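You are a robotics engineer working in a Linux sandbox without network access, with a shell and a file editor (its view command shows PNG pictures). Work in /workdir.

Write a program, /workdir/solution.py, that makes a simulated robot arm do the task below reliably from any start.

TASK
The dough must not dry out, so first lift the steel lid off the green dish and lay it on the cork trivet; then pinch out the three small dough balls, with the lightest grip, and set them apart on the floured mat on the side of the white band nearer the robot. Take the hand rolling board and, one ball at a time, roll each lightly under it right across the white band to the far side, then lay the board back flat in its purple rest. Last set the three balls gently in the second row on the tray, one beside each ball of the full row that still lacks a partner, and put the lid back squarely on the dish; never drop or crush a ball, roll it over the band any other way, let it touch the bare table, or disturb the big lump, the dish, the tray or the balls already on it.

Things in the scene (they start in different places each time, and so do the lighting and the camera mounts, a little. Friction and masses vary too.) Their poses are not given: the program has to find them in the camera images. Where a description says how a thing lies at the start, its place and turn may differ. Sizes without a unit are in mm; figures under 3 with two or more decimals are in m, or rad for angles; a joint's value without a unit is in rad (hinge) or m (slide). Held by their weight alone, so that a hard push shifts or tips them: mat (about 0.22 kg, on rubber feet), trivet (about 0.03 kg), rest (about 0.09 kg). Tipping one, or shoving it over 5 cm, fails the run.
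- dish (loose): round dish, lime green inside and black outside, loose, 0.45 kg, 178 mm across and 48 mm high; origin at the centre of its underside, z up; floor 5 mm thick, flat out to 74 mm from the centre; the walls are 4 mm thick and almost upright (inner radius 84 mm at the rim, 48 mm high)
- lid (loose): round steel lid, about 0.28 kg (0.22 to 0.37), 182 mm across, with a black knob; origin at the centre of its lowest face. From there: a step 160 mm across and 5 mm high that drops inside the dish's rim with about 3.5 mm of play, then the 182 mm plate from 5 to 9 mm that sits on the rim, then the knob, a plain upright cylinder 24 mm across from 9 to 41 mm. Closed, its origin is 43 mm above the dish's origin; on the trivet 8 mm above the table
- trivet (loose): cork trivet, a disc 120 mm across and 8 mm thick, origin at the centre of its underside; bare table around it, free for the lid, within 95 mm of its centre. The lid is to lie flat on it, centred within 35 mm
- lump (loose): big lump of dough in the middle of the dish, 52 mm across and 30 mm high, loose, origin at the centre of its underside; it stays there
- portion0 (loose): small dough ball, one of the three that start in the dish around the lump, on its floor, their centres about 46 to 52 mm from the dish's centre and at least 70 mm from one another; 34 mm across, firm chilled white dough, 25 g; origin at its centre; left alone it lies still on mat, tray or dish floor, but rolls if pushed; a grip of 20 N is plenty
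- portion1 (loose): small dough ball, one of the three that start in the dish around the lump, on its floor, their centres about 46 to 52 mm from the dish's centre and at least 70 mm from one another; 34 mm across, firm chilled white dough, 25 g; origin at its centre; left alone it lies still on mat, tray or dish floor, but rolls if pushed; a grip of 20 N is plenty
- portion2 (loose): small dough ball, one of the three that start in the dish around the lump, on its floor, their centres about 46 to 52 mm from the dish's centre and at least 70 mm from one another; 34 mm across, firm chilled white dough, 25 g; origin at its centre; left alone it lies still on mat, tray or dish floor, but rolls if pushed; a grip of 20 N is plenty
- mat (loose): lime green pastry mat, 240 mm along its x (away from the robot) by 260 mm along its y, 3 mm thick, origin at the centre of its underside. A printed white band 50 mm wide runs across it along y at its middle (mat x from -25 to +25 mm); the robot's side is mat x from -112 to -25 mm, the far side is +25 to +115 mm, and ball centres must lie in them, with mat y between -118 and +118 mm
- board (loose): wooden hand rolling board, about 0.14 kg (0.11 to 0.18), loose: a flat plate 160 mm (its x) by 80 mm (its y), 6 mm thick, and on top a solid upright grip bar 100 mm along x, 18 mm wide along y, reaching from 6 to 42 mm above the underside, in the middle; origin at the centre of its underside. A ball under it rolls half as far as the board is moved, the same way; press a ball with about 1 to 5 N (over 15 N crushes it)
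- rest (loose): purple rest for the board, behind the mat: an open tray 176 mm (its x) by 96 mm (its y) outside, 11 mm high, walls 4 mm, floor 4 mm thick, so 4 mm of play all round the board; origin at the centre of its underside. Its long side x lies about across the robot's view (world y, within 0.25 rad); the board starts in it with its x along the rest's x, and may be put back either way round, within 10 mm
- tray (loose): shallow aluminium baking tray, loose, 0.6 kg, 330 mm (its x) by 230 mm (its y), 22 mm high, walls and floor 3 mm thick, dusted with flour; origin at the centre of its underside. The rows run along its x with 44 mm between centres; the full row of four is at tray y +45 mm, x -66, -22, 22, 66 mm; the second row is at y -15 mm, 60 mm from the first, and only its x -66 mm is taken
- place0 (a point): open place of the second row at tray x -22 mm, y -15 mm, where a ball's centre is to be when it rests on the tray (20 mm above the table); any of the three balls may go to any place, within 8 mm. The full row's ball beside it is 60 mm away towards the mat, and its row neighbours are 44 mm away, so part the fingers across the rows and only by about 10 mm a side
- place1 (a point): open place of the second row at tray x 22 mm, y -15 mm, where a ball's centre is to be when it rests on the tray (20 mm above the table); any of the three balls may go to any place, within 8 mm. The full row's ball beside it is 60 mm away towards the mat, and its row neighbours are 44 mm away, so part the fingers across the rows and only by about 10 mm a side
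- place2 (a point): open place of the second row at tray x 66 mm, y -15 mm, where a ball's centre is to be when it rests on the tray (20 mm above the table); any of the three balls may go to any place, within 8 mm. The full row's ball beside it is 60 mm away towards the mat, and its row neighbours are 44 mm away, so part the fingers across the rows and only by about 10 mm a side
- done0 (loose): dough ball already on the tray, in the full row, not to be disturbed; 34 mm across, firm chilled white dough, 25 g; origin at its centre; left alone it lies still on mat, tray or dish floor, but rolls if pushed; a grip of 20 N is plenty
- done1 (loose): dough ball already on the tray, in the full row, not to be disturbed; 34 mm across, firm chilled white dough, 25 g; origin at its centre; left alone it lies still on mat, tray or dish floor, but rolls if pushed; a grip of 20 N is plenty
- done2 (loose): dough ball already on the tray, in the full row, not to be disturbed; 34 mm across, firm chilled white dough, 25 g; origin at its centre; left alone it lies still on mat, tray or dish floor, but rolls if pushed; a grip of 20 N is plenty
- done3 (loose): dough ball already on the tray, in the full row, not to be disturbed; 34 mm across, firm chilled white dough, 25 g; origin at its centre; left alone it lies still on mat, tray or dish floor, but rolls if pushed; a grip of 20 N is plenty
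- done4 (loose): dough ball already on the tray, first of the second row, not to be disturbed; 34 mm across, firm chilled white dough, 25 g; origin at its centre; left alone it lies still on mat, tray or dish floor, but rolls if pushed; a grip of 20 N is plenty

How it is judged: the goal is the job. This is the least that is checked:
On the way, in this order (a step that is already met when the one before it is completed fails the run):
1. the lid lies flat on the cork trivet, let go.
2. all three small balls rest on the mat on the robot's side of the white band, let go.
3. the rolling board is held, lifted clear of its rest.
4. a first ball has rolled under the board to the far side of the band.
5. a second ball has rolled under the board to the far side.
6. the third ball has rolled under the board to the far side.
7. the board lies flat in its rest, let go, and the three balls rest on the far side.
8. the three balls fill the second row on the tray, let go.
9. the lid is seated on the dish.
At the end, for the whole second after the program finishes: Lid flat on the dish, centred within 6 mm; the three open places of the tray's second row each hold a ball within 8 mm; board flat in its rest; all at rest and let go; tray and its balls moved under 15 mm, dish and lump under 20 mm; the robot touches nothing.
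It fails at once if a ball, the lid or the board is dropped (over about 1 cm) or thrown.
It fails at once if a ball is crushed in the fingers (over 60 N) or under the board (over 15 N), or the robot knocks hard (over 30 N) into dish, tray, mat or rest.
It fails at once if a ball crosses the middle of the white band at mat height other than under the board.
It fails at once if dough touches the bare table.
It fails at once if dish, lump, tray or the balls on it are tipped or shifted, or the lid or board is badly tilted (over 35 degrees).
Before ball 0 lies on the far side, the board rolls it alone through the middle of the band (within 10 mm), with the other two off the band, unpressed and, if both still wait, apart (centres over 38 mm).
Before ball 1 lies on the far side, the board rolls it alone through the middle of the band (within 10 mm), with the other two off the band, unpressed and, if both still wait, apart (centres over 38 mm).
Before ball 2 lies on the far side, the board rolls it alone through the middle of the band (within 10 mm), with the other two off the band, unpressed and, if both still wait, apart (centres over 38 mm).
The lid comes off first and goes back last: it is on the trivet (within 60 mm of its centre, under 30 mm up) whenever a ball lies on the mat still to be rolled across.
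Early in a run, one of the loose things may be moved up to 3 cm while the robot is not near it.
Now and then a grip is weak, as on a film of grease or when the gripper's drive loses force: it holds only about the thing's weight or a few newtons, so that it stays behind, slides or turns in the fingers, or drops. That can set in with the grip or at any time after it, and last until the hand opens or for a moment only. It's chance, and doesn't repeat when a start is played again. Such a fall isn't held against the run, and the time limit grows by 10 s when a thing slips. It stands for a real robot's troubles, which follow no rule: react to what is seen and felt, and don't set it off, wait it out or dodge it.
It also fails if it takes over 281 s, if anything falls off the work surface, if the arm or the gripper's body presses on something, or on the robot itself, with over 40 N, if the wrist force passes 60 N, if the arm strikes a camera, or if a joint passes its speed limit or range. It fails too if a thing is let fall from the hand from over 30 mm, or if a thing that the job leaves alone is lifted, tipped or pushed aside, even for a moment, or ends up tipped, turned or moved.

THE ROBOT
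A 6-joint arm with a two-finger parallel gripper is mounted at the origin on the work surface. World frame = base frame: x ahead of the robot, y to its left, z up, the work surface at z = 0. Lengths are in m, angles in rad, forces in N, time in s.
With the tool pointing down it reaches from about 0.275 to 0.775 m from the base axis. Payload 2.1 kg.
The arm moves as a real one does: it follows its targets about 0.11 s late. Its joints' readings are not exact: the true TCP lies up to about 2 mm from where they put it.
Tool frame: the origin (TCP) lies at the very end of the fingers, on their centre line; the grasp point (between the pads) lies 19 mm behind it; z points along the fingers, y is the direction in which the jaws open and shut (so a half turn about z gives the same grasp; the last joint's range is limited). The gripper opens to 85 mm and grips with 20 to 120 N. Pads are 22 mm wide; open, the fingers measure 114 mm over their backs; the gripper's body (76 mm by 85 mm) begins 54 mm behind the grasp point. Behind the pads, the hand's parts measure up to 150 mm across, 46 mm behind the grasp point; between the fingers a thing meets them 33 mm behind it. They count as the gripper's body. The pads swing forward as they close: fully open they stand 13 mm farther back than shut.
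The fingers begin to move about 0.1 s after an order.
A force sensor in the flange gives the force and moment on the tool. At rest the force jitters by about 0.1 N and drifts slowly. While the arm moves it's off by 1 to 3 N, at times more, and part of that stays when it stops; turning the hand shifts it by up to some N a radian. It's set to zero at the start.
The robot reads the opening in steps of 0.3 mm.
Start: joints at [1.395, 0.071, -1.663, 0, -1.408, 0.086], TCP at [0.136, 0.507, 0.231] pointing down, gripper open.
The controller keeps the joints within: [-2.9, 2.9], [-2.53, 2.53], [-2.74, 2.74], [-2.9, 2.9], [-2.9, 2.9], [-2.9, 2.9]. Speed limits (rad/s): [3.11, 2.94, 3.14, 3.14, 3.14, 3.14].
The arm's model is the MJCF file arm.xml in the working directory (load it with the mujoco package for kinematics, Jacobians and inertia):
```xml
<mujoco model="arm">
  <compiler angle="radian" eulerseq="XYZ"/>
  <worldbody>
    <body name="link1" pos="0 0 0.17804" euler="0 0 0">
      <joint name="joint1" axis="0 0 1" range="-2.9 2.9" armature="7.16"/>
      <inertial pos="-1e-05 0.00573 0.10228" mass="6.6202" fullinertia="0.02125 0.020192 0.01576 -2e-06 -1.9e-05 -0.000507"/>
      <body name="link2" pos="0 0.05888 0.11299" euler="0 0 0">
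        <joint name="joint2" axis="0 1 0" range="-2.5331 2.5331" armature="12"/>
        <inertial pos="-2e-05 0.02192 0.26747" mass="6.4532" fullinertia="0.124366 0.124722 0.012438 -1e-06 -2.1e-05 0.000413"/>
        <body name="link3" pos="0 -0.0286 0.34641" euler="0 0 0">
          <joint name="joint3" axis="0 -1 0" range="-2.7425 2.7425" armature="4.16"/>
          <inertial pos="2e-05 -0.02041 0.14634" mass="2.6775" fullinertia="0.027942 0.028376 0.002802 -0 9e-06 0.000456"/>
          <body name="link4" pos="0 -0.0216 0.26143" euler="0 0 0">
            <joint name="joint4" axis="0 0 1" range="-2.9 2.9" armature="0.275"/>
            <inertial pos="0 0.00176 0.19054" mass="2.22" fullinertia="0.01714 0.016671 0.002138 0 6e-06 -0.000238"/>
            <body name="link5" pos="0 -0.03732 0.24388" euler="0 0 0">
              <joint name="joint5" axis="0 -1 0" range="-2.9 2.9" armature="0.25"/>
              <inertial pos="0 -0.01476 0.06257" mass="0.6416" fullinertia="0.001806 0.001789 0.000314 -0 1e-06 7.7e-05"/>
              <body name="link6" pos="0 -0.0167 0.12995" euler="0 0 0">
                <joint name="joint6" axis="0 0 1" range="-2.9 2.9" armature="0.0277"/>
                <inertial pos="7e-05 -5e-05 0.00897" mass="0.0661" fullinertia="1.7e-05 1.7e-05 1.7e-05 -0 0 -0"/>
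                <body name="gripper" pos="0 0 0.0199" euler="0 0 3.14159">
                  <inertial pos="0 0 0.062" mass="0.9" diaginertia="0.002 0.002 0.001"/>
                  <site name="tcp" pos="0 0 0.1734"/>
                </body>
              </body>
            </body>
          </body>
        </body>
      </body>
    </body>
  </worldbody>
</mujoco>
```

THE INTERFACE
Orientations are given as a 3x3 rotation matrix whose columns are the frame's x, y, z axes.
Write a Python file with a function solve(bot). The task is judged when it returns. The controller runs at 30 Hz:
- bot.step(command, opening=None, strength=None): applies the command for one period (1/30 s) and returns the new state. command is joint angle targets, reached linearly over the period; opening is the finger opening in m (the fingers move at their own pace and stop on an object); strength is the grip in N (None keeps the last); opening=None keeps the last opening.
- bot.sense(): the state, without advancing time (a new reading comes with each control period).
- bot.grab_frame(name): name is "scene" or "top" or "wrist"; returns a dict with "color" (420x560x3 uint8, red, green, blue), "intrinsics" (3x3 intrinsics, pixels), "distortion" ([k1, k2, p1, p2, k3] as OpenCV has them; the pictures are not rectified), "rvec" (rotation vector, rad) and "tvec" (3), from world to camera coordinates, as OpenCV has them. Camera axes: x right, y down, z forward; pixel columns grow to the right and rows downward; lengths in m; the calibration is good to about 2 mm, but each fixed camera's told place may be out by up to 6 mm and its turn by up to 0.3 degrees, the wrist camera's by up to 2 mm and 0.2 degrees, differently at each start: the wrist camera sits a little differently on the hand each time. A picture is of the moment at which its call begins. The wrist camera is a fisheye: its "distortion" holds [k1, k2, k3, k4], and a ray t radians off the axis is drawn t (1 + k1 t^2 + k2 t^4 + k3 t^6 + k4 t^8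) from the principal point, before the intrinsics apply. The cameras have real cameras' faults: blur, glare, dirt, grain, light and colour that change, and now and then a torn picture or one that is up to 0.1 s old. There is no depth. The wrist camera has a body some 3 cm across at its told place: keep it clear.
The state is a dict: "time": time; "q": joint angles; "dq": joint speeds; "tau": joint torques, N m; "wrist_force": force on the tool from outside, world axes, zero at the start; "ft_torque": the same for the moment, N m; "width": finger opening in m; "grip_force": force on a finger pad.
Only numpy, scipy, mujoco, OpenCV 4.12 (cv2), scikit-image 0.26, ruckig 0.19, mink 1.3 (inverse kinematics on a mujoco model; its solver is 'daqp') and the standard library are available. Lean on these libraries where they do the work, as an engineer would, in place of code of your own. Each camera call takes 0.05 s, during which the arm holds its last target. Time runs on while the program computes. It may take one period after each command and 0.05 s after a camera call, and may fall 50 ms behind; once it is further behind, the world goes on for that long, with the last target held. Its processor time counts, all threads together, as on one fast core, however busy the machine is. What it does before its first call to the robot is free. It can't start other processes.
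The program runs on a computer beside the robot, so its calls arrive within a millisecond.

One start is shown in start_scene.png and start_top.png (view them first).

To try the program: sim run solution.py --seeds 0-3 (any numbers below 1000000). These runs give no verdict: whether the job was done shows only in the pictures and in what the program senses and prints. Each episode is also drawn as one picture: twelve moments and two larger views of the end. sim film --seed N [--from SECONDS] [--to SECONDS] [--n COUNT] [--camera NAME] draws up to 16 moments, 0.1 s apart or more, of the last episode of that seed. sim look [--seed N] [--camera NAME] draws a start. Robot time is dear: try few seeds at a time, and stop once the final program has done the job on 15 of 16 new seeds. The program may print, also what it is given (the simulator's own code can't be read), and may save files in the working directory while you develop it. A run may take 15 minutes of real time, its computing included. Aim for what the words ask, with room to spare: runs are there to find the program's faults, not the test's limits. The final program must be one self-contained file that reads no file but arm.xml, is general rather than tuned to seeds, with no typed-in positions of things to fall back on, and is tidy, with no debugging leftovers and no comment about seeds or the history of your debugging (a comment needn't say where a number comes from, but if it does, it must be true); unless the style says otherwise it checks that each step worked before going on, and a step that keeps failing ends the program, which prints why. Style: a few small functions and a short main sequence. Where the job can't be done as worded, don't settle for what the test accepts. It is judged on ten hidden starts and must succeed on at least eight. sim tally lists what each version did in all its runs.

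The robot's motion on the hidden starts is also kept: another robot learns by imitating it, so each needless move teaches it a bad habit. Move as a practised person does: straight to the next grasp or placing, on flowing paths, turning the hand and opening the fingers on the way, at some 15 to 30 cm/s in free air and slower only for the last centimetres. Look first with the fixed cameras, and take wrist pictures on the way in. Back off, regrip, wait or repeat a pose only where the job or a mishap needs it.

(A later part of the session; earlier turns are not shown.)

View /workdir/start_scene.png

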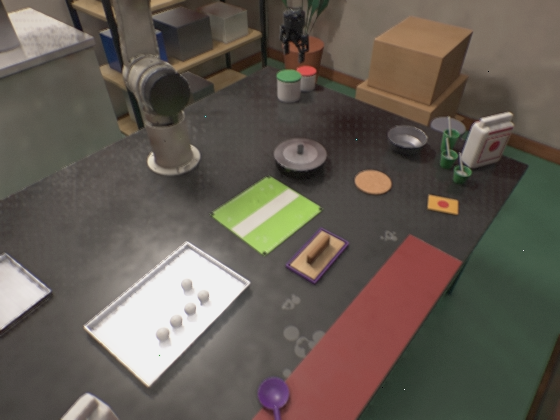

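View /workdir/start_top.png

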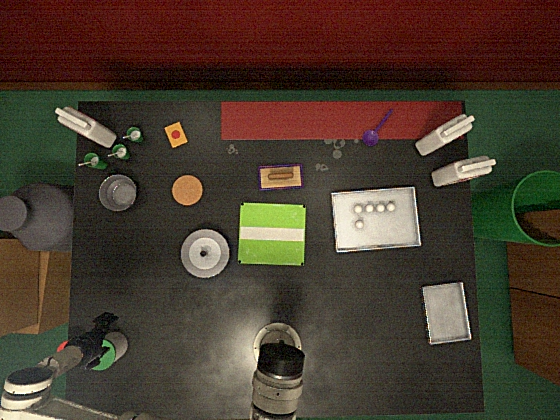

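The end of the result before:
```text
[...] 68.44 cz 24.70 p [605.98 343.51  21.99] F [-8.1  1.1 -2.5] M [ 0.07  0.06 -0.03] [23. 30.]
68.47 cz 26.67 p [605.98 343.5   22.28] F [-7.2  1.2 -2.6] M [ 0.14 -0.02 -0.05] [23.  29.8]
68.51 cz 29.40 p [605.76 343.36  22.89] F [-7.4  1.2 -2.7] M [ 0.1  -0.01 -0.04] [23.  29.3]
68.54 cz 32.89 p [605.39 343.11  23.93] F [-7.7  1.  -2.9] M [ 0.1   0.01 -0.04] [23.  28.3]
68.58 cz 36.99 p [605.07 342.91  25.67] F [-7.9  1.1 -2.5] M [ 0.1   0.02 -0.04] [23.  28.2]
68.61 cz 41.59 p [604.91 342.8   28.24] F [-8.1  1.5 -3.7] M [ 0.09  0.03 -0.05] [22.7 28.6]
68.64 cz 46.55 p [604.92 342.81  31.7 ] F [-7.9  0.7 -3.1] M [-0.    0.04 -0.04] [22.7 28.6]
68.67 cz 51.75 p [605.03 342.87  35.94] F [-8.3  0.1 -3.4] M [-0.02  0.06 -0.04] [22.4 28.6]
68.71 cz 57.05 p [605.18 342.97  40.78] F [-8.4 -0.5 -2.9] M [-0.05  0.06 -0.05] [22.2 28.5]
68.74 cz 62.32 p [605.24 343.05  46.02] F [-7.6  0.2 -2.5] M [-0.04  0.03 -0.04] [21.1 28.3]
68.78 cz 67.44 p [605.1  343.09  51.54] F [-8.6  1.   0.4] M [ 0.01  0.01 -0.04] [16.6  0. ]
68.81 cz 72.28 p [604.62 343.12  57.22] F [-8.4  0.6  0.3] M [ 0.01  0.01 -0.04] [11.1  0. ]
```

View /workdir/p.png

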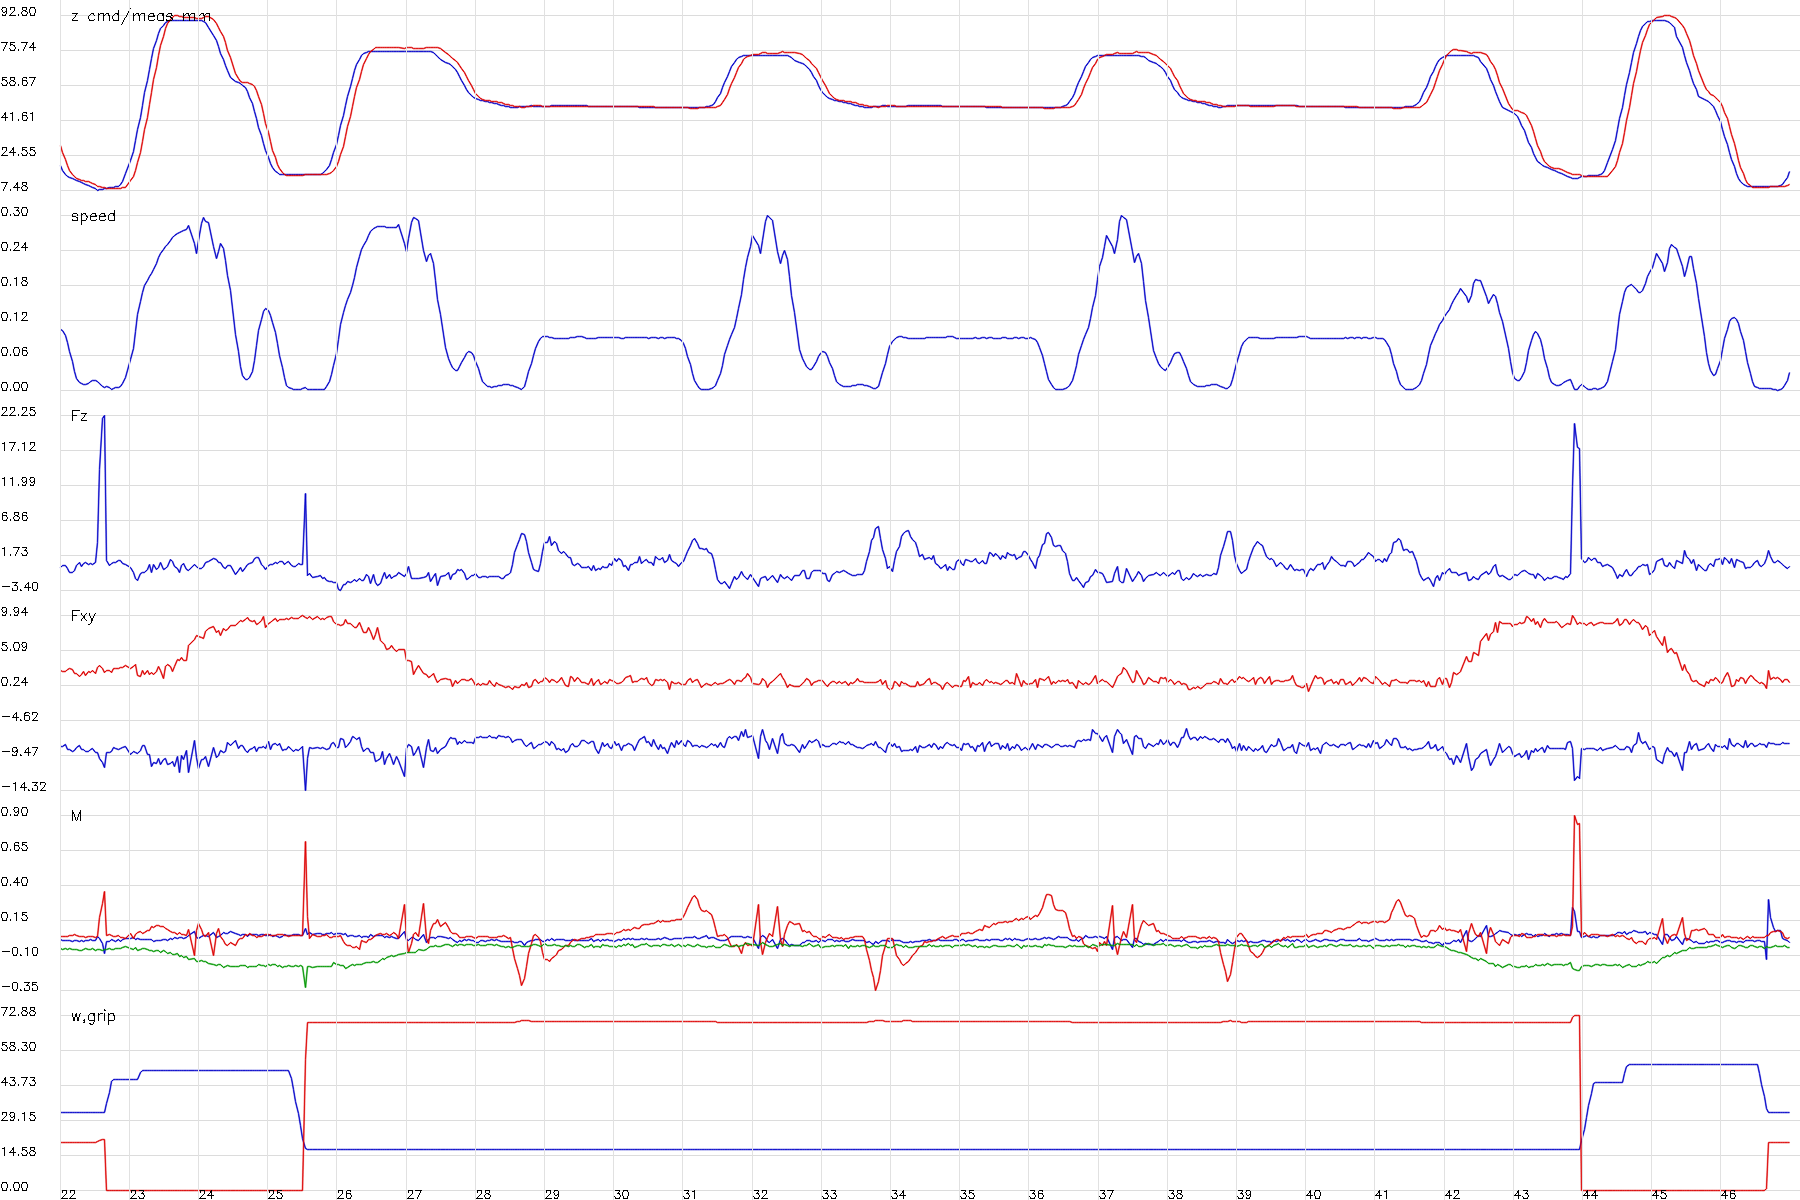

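```bash
cd /workdir; cat > dev/t4.py <<'E'
import sys,pickle,time; sys.path.insert(0,'dev'); sys.path.insert(0,'.')
from solution import *
from probe import fk
log,_=pickle.load(open('data/r1.pkl','rb'))
def mk(s,f,tau):
    def T(q):
        p,R=fk(q); M=np.eye(4); M[:3,:3]=R; M[:3,3]=p; return M
    C=np.eye(4); C[:3,:3]=cv2.Rodrigues(np.array(f['rvec']))[0]; C[:3,3]=np.ravel(f['tvec'])
    C=C@T(s['q'])@np.linalg.inv(T(s['q']-tau*s['dq']))
    return View(dict(f,rvec=cv2.Rodrigues(C[:3,:3])[0],tvec=C[:3,3]),True)
for name,sh,g,sw,t0,t1 in [('dish',[ring(.0885,.048,LIME)],Pose(.40+.293j,0,0),0,6,24),('mat',MAT,Pose(.467+.045j,-.05,0),.05,6,60),('tray',TRAY,Pose(.486-.355j,-.11,0),.05,45,66),('rest',REST,Pose(.698+.034j,1.62,0),.05,20,46)]:
  for i,(n,s,f) in enumerate(log):
    if n!='wrist' or not t0<s['time']<t1: continue
    p,R=fk(s['q']); vel=(fk(s['q']+.001*s['dq'])[0]-p)*1e3
    v=mk(s,f,0)
    if abs(v.xy-g.xy)>.25: continue
    F=lambda a:f'{a[0].xy.real*1e3:7.1f} {a[0].xy.imag*1e3:7.1f} {a[0].yaw:6.3f} {a[0].z*1e3:5.1f} q{a[1]:.2f}'
    print(name,f"{s['time']:5.2f}",F(locate(sh,v,g,.02,sw)),'|',F(locate(sh,v,g,.02,sw,True)),'|',F(locate(sh,mk(s,f,.01),g,.02,sw,True)),f'd={abs(v.xy-g.xy):.2f} yaw {np.arctan2(R[1,0],R[0,0]):.2f}',np.round(vel,2))
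E
OMP_NUM_THREADS=1 python dev/t4.py
```

```text
dish  6.81   400.4   295.5 -0.000   0.0 q0.67 |   401.1   295.7 -0.000   0.8 q0.67 |   403.5   297.1 -0.000   0.5 q0.67 d=0.21 yaw 1.36 [-0.25 -0.1   0.02]
dish  7.09   400.4   294.5 -0.000  -0.0 q0.78 |   400.3   294.5 -0.000  -0.1 q0.78 |   402.9   295.8 -0.000   0.1 q0.78 d=0.13 yaw 1.42 [-0.26 -0.11 -0.02]
dish  7.41   400.2   293.8 -0.000  -0.0 q0.90 |   399.9   293.6 -0.000  -1.0 q0.91 |   401.3   294.1 -0.000  -0.0 q0.90 d=0.06 yaw 1.48 [-0.13 -0.05 -0.1 ]
dish  9.36   400.4   294.0  0.000  -0.0 q0.86 |   400.3   293.9  0.000  -0.5 q0.86 |   400.2   294.3  0.000  -2.0 q0.86 d=0.04 yaw 1.50 [ 0.01 -0.04  0.15]
dish  9.68   401.0   292.8 -0.000  -0.0 q1.00 |   400.8   292.9 -0.000  -1.3 q1.00 |   400.4   295.2 -0.000  -0.9 q1.00 d=0.03 yaw 1.50 [ 0.04 -0.23 -0.03]
dish  9.96   401.9   292.0  0.000  -0.0 q1.00 |   401.6   292.6  0.000  -1.4 q1.00 |   401.4   294.1  0.000  -0.4 q1.00 d=0.08 yaw 1.49 [ 0.02 -0.15 -0.11]
dish 11.47   401.9   293.7  0.000   0.0 q0.71 |   402.0   293.5  0.000   0.2 q0.69 |   402.1   293.5  0.000   0.0 q0.70 d=0.10 yaw 1.49 [-0.01 -0.    0.02]
dish 12.06   402.9   297.0  0.000   0.0 q0.77 |   403.8   295.3  0.000   3.2 q0.91 |   401.5   292.7  0.000   2.5 q0.91 d=0.09 yaw 1.30 [0.04 0.23 0.1 ]
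dish 12.34   401.0   295.7  0.000   0.0 q0.81 |   402.1   295.3  0.000   2.2 q0.81 |   400.8   291.8  0.000   2.4 q0.84 d=0.10 yaw 0.90 [ 0.04  0.28 -0.01]
dish 12.66   400.5   295.3  0.000  -0.0 q0.53 |   400.2   295.3 -0.000  -0.4 q0.54 |   400.1   293.7  0.000   0.6 q0.53 d=0.13 yaw 0.52 [ 0.02  0.14 -0.09]
dish 14.94   400.4   295.3  0.000   0.0 q0.69 |   400.9   294.9  0.000   1.0 q0.68 |   401.2   297.7  0.000   0.9 q0.69 d=0.13 yaw 0.45 [-0.03 -0.28  0.  ]
dish 15.26   401.8   295.3  0.000   0.0 q0.94 |   402.3   294.7 -0.000   0.8 q0.97 |   402.5   297.4  0.000   1.2 q0.98 d=0.18 yaw 0.45 [-0.03 -0.27 -0.04]
dish 15.54   402.4   295.9  0.000   0.0 q0.97 |   403.6   293.5  0.000   1.8 q0.97 |   403.5   295.2  0.000   2.7 q0.98 d=0.23 yaw 0.44 [-0.01 -0.16 -0.11]
dish 16.96   402.7   296.5  0.000   0.0 q0.89 |   404.0   293.5  0.000   1.5 q0.98 |   404.1   293.7  0.000   1.2 q0.97 d=0.25 yaw 0.45 [-0.01 -0.    0.02]
dish 17.81   401.8   296.1  0.000   0.0 q1.00 |   402.5   294.8  0.000   1.7 q1.00 |   401.9   292.1  0.000   1.7 q1.00 d=0.17 yaw 0.14 [-0.06  0.28 -0.  ]
dish 18.12   401.0   295.5  0.000   0.0 q0.92 |   401.2   295.3  0.000   0.4 q0.92 |   401.2   292.7  0.000   0.5 q0.92 d=0.10 yaw -0.11 [-0.06  0.28 -0.01]
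dish 18.41   400.5   295.4  0.000  -0.0 q0.94 |   400.3   295.5  0.000  -1.0 q0.94 |   400.6   294.1  0.000  -0.1 q0.94 d=0.04 yaw -0.30 [-0.03  0.16 -0.09]
dish 20.93   401.9   296.8  0.000   0.0 q0.67 |   402.4   293.0  0.000   3.4 q0.68 |   401.9   295.6  0.000   3.6 q0.68 d=0.20 yaw -0.34 [ 0.04 -0.28 -0.  ]
mat  9.68   464.4    44.0 -0.055   0.0 q0.46 |   464.3    44.6 -0.055   0.6 q0.46 |   463.9    46.9 -0.054   0.9 q0.46 d=0.24 yaw 1.50 [ 0.04 -0.23 -0.03]
mat  9.96   465.4    42.7 -0.054   0.0 q0.53 |   465.3    43.3 -0.053   0.9 q0.53 |   465.2    44.8 -0.053   2.0 q0.53 d=0.18 yaw 1.49 [ 0.02 -0.15 -0.11]
mat 11.47   465.8    42.3 -0.053   0.0 q0.49 |   465.7    42.6 -0.053   0.4 q0.48 |   465.8    42.6 -0.053   0.2 q0.48 d=0.16 yaw 1.49 [-0.01 -0.    0.02]
mat 12.06   465.6    43.6 -0.050   0.0 q0.59 |   465.5    44.2 -0.050   0.8 q0.59 |   466.5    42.4 -0.038  -0.2 q0.58 d=0.18 yaw 1.30 [0.04 0.23 0.1 ]
mat 12.34   465.5    44.2 -0.041   0.0 q0.72 |   465.7    45.1 -0.041   0.8 q0.74 |   468.2    42.7 -0.025   0.7 q0.71 d=0.24 yaw 0.90 [ 0.04  0.28 -0.01]
mat 14.94   464.8    45.4 -0.052  -0.0 q0.77 |   464.9    45.4 -0.053   0.1 q0.79 |   465.1    48.4 -0.052  -0.1 q0.80 d=0.20 yaw 0.45 [-0.03 -0.28  0.  ]
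mat 15.26   465.8    44.9 -0.052  -0.0 q0.80 |   465.9    45.1 -0.053   0.2 q0.82 |   466.1    47.8 -0.053   0.5 q0.82 d=0.11 yaw 0.45 [-0.03 -0.27 -0.04]
mat 15.54   466.6    44.4 -0.053  -0.0 q0.81 |   466.7    44.4 -0.053   0.3 q0.80 |   466.8    46.0 -0.053   1.3 q0.79 d=0.05 yaw 0.44 [-0.01 -0.16 -0.11]
mat 16.96   466.9    44.2 -0.053   0.0 q0.91 |   466.9    44.3 -0.053   0.5 q0.91 |   467.0    44.3 -0.053   0.4 q0.91 d=0.03 yaw 0.45 [-0.01 -0.    0.02]
mat 17.81   465.7    45.6 -0.050  -0.0 q0.93 |   465.6    45.6 -0.051  -0.0 q0.94 |   467.1    43.4 -0.042  -0.0 q0.93 d=0.10 yaw 0.14 [-0.06  0.28 -0.  ]
mat 18.12   464.0    46.2 -0.054  -0.0 q0.95 |   464.0    45.6 -0.054  -1.1 q0.96 |   466.1    43.6 -0.046  -1.0 q0.94 d=0.17 yaw -0.11 [-0.06  0.28 -0.01]
mat 18.41   463.1    46.7 -0.053  -0.0 q0.94 |   463.3    45.5 -0.055  -1.7 q0.95 |   464.6    44.4 -0.051  -1.0 q0.95 d=0.22 yaw -0.30 [-0.03  0.16 -0.09]
mat 20.93   466.8    43.7 -0.055   0.0 q0.93 |   466.8    44.1 -0.055   1.4 q0.95 |   466.3    46.9 -0.055   1.4 q0.94 d=0.06 yaw -0.34 [ 0.04 -0.28 -0.  ]
mat 21.24   468.1    44.6 -0.053   0.0 q0.75 |   468.0    44.2 -0.053   1.8 q0.79 |   467.4    47.1 -0.053   2.1 q0.79 d=0.03 yaw -0.34 [ 0.05 -0.29 -0.03]
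mat 21.52   468.7    44.5 -0.055   0.0 q0.71 |   468.7    44.3 -0.054   1.6 q0.77 |   468.5    45.9 -0.054   2.8 q0.79 d=0.10 yaw -0.35 [ 0.02 -0.15 -0.11]
mat 22.94   468.9    44.6 -0.053   0.0 q0.73 |   468.9    44.3 -0.053   1.4 q0.77 |   469.0    44.3 -0.054   1.3 q0.76 d=0.12 yaw -0.34 [-0.01 -0.    0.02]
mat 23.86   468.5    46.3 -0.044   0.0 q0.67 |   470.1    45.7 -0.042   3.9 q0.70 |   466.8    44.3 -0.030   4.0 q0.70 d=0.16 yaw -0.87 [ 0.27  0.06 -0.  ]
mat 24.14   468.9    46.9 -0.044   0.0 q0.65 |   470.5    46.3 -0.041   2.8 q0.69 |   467.3    44.3 -0.031   2.8 q0.68 d=0.19 yaw -1.19 [ 0.28  0.06 -0.01]
mat 24.46   469.0    47.6 -0.039   0.0 q0.85 |   470.9    46.9 -0.038   2.1 q0.85 |   469.6    45.3 -0.033   3.1 q0.86 d=0.23 yaw -1.47 [ 0.13  0.04 -0.11]
mat 25.64   469.9    46.8 -0.047   0.0 q0.84 |   470.6    46.6 -0.048   0.5 q0.81 |   470.6    46.7 -0.048   0.5 q0.81 d=0.24 yaw -1.53 [ 0. -0.  0.]
mat 26.89   468.5    46.3 -0.055   0.0 q0.64 |   468.7    46.3 -0.054   0.4 q0.64 |   471.1    46.3 -0.067   0.5 q0.64 d=0.11 yaw -0.77 [-0.27  0.07 -0.  ]
mat 27.18   466.8    46.1 -0.049  -0.0 q0.70 |   466.8    46.1 -0.049  -0.0 q0.70 |   469.0    45.2 -0.061  -0.0 q0.70 d=0.05 yaw -0.43 [-0.28  0.07 -0.  ]
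mat 27.49   466.2    45.7 -0.048   0.0 q0.78 |   466.2    45.6 -0.048   0.1 q0.78 |   466.9    44.7 -0.054   0.2 q0.78 d=0.05 yaw -0.11 [-0.12  0.04 -0.01]
mat 32.01   467.6    46.3 -0.052  -0.0 q0.55 |   467.6    46.3 -0.053   0.2 q0.55 |   470.1    47.1 -0.052   0.0 q0.55 d=0.14 yaw -0.05 [-0.25 -0.08  0.  ]
mat 32.29   466.8    45.3 -0.052   0.0 q0.63 |   466.9    45.4 -0.052   0.4 q0.63 |   469.6    46.2 -0.052   0.3 q0.65 d=0.06 yaw -0.05 [-0.28 -0.08  0.  ]
mat 32.61   466.7    44.6 -0.053   0.0 q0.86 |   466.7    44.6 -0.053   0.5 q0.86 |   468.0    45.0 -0.053   0.4 q0.85 d=0.02 yaw -0.05 [-0.12 -0.04  0.  ]
mat 37.12   468.0    46.3 -0.051   0.0 q0.48 |   468.7    46.2 -0.051   1.0 q0.48 |   471.2    46.9 -0.051   1.0 q0.48 d=0.14 yaw -0.05 [-0.25 -0.08  0.  ]
mat 37.41   467.0    45.6 -0.059   0.0 q0.66 |   467.4    45.3 -0.059   1.4 q0.67 |   470.1    46.1 -0.059   1.4 q0.67 d=0.09 yaw -0.05 [-0.28 -0.08  0.  ]
mat 37.73   467.8    44.6 -0.057   0.0 q0.76 |   467.7    44.4 -0.056   1.7 q0.83 |   468.9    44.8 -0.055   1.6 q0.82 d=0.09 yaw -0.06 [-0.12 -0.04 -0.  ]
mat 42.24   468.3    44.9 -0.045   0.0 q0.27 |   472.2    44.5 -0.035   5.4 q0.28 |   469.5    41.3 -0.020   5.1 q0.28 d=0.23 yaw -0.50 [ 0.15  0.09 -0.01]
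mat 42.52   467.7    45.4 -0.033   0.0 q0.51 |   469.8    45.0 -0.032   2.5 q0.51 |   467.5    40.9 -0.014   2.4 q0.50 d=0.24 yaw -1.00 [ 0.16  0.09 -0.  ]
mat 42.84   469.1    47.4 -0.039   0.0 q0.79 |   470.5    46.8 -0.038   1.5 q0.80 |   469.9    44.8 -0.032   2.3 q0.80 d=0.24 yaw -1.44 [ 0.06  0.04 -0.09]
mat 44.36   469.9    47.0 -0.049   0.0 q0.73 |   471.0    46.7 -0.048   0.9 q0.75 |   471.0    46.7 -0.048   0.7 q0.75 d=0.24 yaw -1.52 [-0.01 -0.    0.01]
mat 45.08   470.3    46.5 -0.058   0.0 q0.60 |   472.6    46.0 -0.058   2.6 q0.61 |   474.8    49.8 -0.075   2.0 q0.61 d=0.23 yaw -1.14 [-0.22 -0.08  0.01]
mat 45.36   470.5    47.1 -0.064   0.0 q0.48 |   471.2    46.7 -0.064   0.9 q0.49 |   474.4    49.5 -0.081   1.2 q0.49 d=0.21 yaw -0.65 [-0.23 -0.07 -0.02]
mat 45.67   468.5    46.7 -0.054   0.0 q0.52 |   469.5    46.2 -0.055   1.8 q0.53 |   471.2    47.1 -0.064   2.6 q0.54 d=0.17 yaw -0.19 [-0.11 -0.05 -0.1 ]
mat 51.49   469.6    45.5 -0.049   0.0 q0.74 |   470.6    43.7 -0.047   3.1 q0.77 |   470.2    40.9 -0.046   3.2 q0.79 d=0.22 yaw -0.11 [ 0.04  0.28 -0.  ]
mat 51.77   468.6    46.3 -0.050   0.0 q0.68 |   469.5    45.3 -0.050   2.3 q0.69 |   468.9    42.4 -0.050   2.4 q0.69 d=0.17 yaw -0.11 [ 0.05  0.29 -0.02]
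mat 52.09   467.4    45.9 -0.050   0.0 q0.61 |   468.4    45.5 -0.050   1.6 q0.61 |   468.3    44.2 -0.050   2.7 q0.61 d=0.14 yaw -0.11 [ 0.01  0.13 -0.11]
mat 58.48   468.7    46.9 -0.052   0.0 q0.64 |   469.6    45.4 -0.050   2.0 q0.67 |   469.5    42.6 -0.050   2.0 q0.67 d=0.18 yaw -0.11 [0.01 0.28 0.  ]
mat 58.76   467.8    46.1 -0.050   0.0 q0.62 |   468.6    45.7 -0.048   1.7 q0.69 |   468.3    42.7 -0.048   2.0 q0.69 d=0.14 yaw -0.11 [ 0.03  0.3  -0.02]
mat 59.08   466.9    45.6 -0.050   0.0 q0.70 |   467.4    45.7 -0.050   0.8 q0.73 |   467.5    44.4 -0.050   1.9 q0.72 d=0.14 yaw -0.11 [-0.01  0.13 -0.11]
tray 48.02   485.3  -355.0 -0.122   0.0 q0.70 |   485.6  -353.2 -0.123   2.7 q0.69 |   486.0  -350.1 -0.124   2.8 q0.77 d=0.15 yaw -0.10 [-0.04 -0.28  0.  ]
tray 48.34   487.0  -355.4 -0.114   0.0 q0.51 |   491.1  -366.2 -0.129  -9.8 q0.58 |   490.1  -371.2 -0.115  -8.2 q0.38 d=0.08 yaw -0.10 [-0.04 -0.28 -0.  ]
tray 48.62   486.3  -355.2 -0.111   0.0 q0.43 |   486.0  -354.8 -0.126   3.9 q0.57 |   486.5  -353.5 -0.126   4.8 q0.57 d=0.07 yaw -0.11 [-0.04 -0.12 -0.09]
tray 50.11   487.8  -354.5 -0.107   0.0 q0.24 |   485.5  -355.7 -0.114   3.5 q0.54 |   485.6  -355.7 -0.114   3.3 q0.55 d=0.07 yaw -0.11 [-0.01  0.01  0.01]
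tray 51.49   483.6  -353.8 -0.107   0.0 q0.89 |   484.9  -350.6 -0.108   3.4 q0.88 |   484.5  -353.3 -0.107   3.4 q0.89 d=0.23 yaw -0.11 [ 0.04  0.28 -0.  ]
tray 54.71   485.4  -354.6 -0.121   0.0 q0.67 |   486.0  -353.0 -0.121   2.6 q0.68 |   486.1  -350.2 -0.121   2.4 q0.74 d=0.16 yaw -0.11 [-0.01 -0.28  0.  ]
tray 54.99   485.8  -354.5 -0.122   0.0 q0.55 |   486.8  -353.1 -0.128   4.0 q0.61 |   488.3  -356.1 -0.122  -2.7 q0.47 d=0.11 yaw -0.12 [-0.01 -0.29 -0.  ]
tray 55.31   486.7  -354.3 -0.110   0.0 q0.43 |   486.5  -354.3 -0.122   4.0 q0.63 |   492.2  -342.9 -0.116  -8.1 q0.51 d=0.10 yaw -0.13 [-0.   -0.15 -0.09]
tray 56.83   486.4  -354.4 -0.101   0.0 q0.32 |   485.8  -355.3 -0.112   3.2 q0.47 |   485.7  -355.3 -0.113   3.1 q0.44 d=0.11 yaw -0.11 [-0.01  0.01  0.01]
tray 61.96   485.8  -354.2 -0.119   0.0 q0.67 |   486.5  -352.4 -0.121   2.6 q0.75 |   486.3  -349.9 -0.120   2.3 q0.70 d=0.18 yaw -0.11 [ 0.02 -0.28  0.  ]
tray 62.27   487.8  -356.2 -0.118  -0.0 q0.47 |   487.9  -364.5 -0.119  -9.8 q0.55 |   487.3  -349.6 -0.125   3.4 q0.60 d=0.14 yaw -0.12 [ 0.01 -0.28 -0.  ]
tray 62.56   486.4  -354.0 -0.109   0.0 q0.42 |   487.1  -353.7 -0.114   3.8 q0.53 |   487.2  -352.3 -0.113   4.5 q0.52 d=0.14 yaw -0.12 [-0.   -0.15 -0.09]
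tray 64.04   485.8  -354.0 -0.100   0.0 q0.39 |   486.6  -354.6 -0.106   2.5 q0.46 |   486.7  -354.6 -0.106   2.4 q0.44 d=0.15 yaw -0.11 [-0.01  0.    0.01]
rest 21.24   689.3    28.9  1.615   0.0 q0.66 |   686.7    28.7  1.616   2.2 q0.66 |   686.1    31.5  1.615   2.5 q0.66 d=0.23 yaw -0.34 [ 0.05 -0.29 -0.03]
rest 21.52   688.2    29.9  1.611   0.0 q0.74 |   686.6    29.3  1.613   1.3 q0.72 |   686.3    30.9  1.613   2.6 q0.74 d=0.24 yaw -0.35 [ 0.02 -0.15 -0.11]
rest 22.94   686.5    31.7  1.616   0.0 q0.59 |   684.5    30.8  1.615   1.2 q0.59 |   684.5    30.8  1.615   1.1 q0.59 d=0.24 yaw -0.34 [-0.01 -0.    0.02]
rest 23.86   699.0    33.4  1.612   0.0 q0.81 |   698.0    31.9  1.616   3.2 q0.75 |   694.9    33.3  1.628   3.3 q0.75 d=0.16 yaw -0.87 [ 0.27  0.06 -0.  ]
rest 24.14   698.7    34.4  1.620  -0.0 q0.85 |   698.3    33.4  1.618   2.1 q0.81 |   695.4    33.8  1.628   2.1 q0.79 d=0.12 yaw -1.19 [ 0.28  0.06 -0.01]
rest 24.46   698.5    34.6  1.625   0.0 q0.91 |   698.4    34.4  1.625   0.6 q0.91 |   697.1    34.1  1.631   1.7 q0.91 d=0.09 yaw -1.47 [ 0.13  0.04 -0.11]
rest 25.64   698.6    34.0  1.620  -0.0 q0.64 |   698.7    34.2  1.619  -0.2 q0.64 |   698.7    34.1  1.619  -0.3 q0.64 d=0.08 yaw -1.53 [ 0. -0.  0.]
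rest 26.89   694.7    35.7  1.631  -0.0 q0.77 |   695.1    35.9  1.637  -1.7 q0.75 |   697.0    33.2  1.627  -1.6 q0.81 d=0.13 yaw -0.77 [-0.27  0.07 -0.  ]
rest 27.18   687.3    37.1  1.632  -0.0 q0.73 |   687.9    37.0  1.633  -0.6 q0.73 |   694.9    33.8  1.618  -0.2 q0.80 d=0.18 yaw -0.43 [-0.28  0.07 -0.  ]
rest 27.49   684.6    36.0  1.630  -0.0 q0.69 |   685.4    35.9  1.631  -0.7 q0.69 |   685.9    33.6  1.622  -0.6 q0.69 d=0.25 yaw -0.11 [-0.12  0.04 -0.01]
rest 32.01   693.0    33.2  1.616  -0.0 q1.00 |   693.2    33.1  1.616  -0.4 q1.00 |   695.7    33.9  1.617  -0.5 q1.00 d=0.10 yaw -0.05 [-0.25 -0.08  0.  ]
rest 32.29   691.9    32.0  1.612  -0.0 q0.81 |   692.1    31.9  1.614  -0.3 q0.81 |   694.9    32.8  1.614  -0.4 q0.81 d=0.17 yaw -0.05 [-0.28 -0.08  0.  ]
rest 32.61   684.8    31.3  1.616   0.0 q0.67 |   684.4    31.3  1.616   0.4 q0.67 |   685.6    31.7  1.615   0.3 q0.67 d=0.24 yaw -0.05 [-0.12 -0.04  0.  ]
rest 37.12   693.9    33.1  1.616   0.0 q1.00 |   693.5    32.9  1.617   1.0 q1.00 |   696.1    33.7  1.617   0.9 q1.00 d=0.10 yaw -0.05 [-0.25 -0.08  0.  ]
rest 37.41   688.5    31.8  1.616  -0.0 q0.75 |   692.8    31.8  1.611   1.1 q0.79 |   690.2    32.3  1.615   1.1 q0.73 d=0.18 yaw -0.05 [-0.28 -0.08  0.  ]
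rest 42.24   698.5    34.3  1.614   0.0 q0.75 |   698.6    33.4  1.614   2.1 q0.71 |   696.3    34.1  1.630   2.0 q0.71 d=0.11 yaw -0.50 [ 0.15  0.09 -0.01]
rest 42.52   698.4    34.7  1.621   0.0 q0.50 |   698.5    33.8  1.622   1.9 q0.50 |   696.4    33.7  1.640   2.0 q0.50 d=0.10 yaw -1.00 [ 0.16  0.09 -0.  ]
rest 42.84   711.4    34.8  1.617  -0.0 q0.28 |   711.6    35.1  1.617  -1.8 q0.26 |   711.1    34.9  1.625  -0.9 q0.26 d=0.09 yaw -1.44 [ 0.06  0.04 -0.09]
rest 44.36   698.7    34.1  1.621  -0.0 q0.61 |   698.7    34.2  1.621  -0.3 q0.61 |   698.8    34.2  1.621  -0.4 q0.61 d=0.08 yaw -1.52 [-0.01 -0.    0.01]
rest 45.08   698.8    34.8  1.612   0.0 q0.91 |   698.7    34.3  1.613   1.1 q0.89 |   701.1    34.3  1.596   0.9 q0.89 d=0.10 yaw -1.14 [-0.22 -0.08  0.01]
rest 45.36   697.4    34.8  1.617  -0.0 q0.98 |   697.1    34.6  1.619   0.5 q0.97 |   700.1    33.4  1.600   0.8 q1.00 d=0.12 yaw -0.65 [-0.23 -0.07 -0.02]
rest 45.67   695.2    34.1  1.620  -0.0 q1.00 |   695.0    33.8  1.622   0.7 q1.00 |   696.6    32.9  1.614   1.7 q1.00 d=0.13 yaw -0.19 [-0.11 -0.05 -0.1 ]
```

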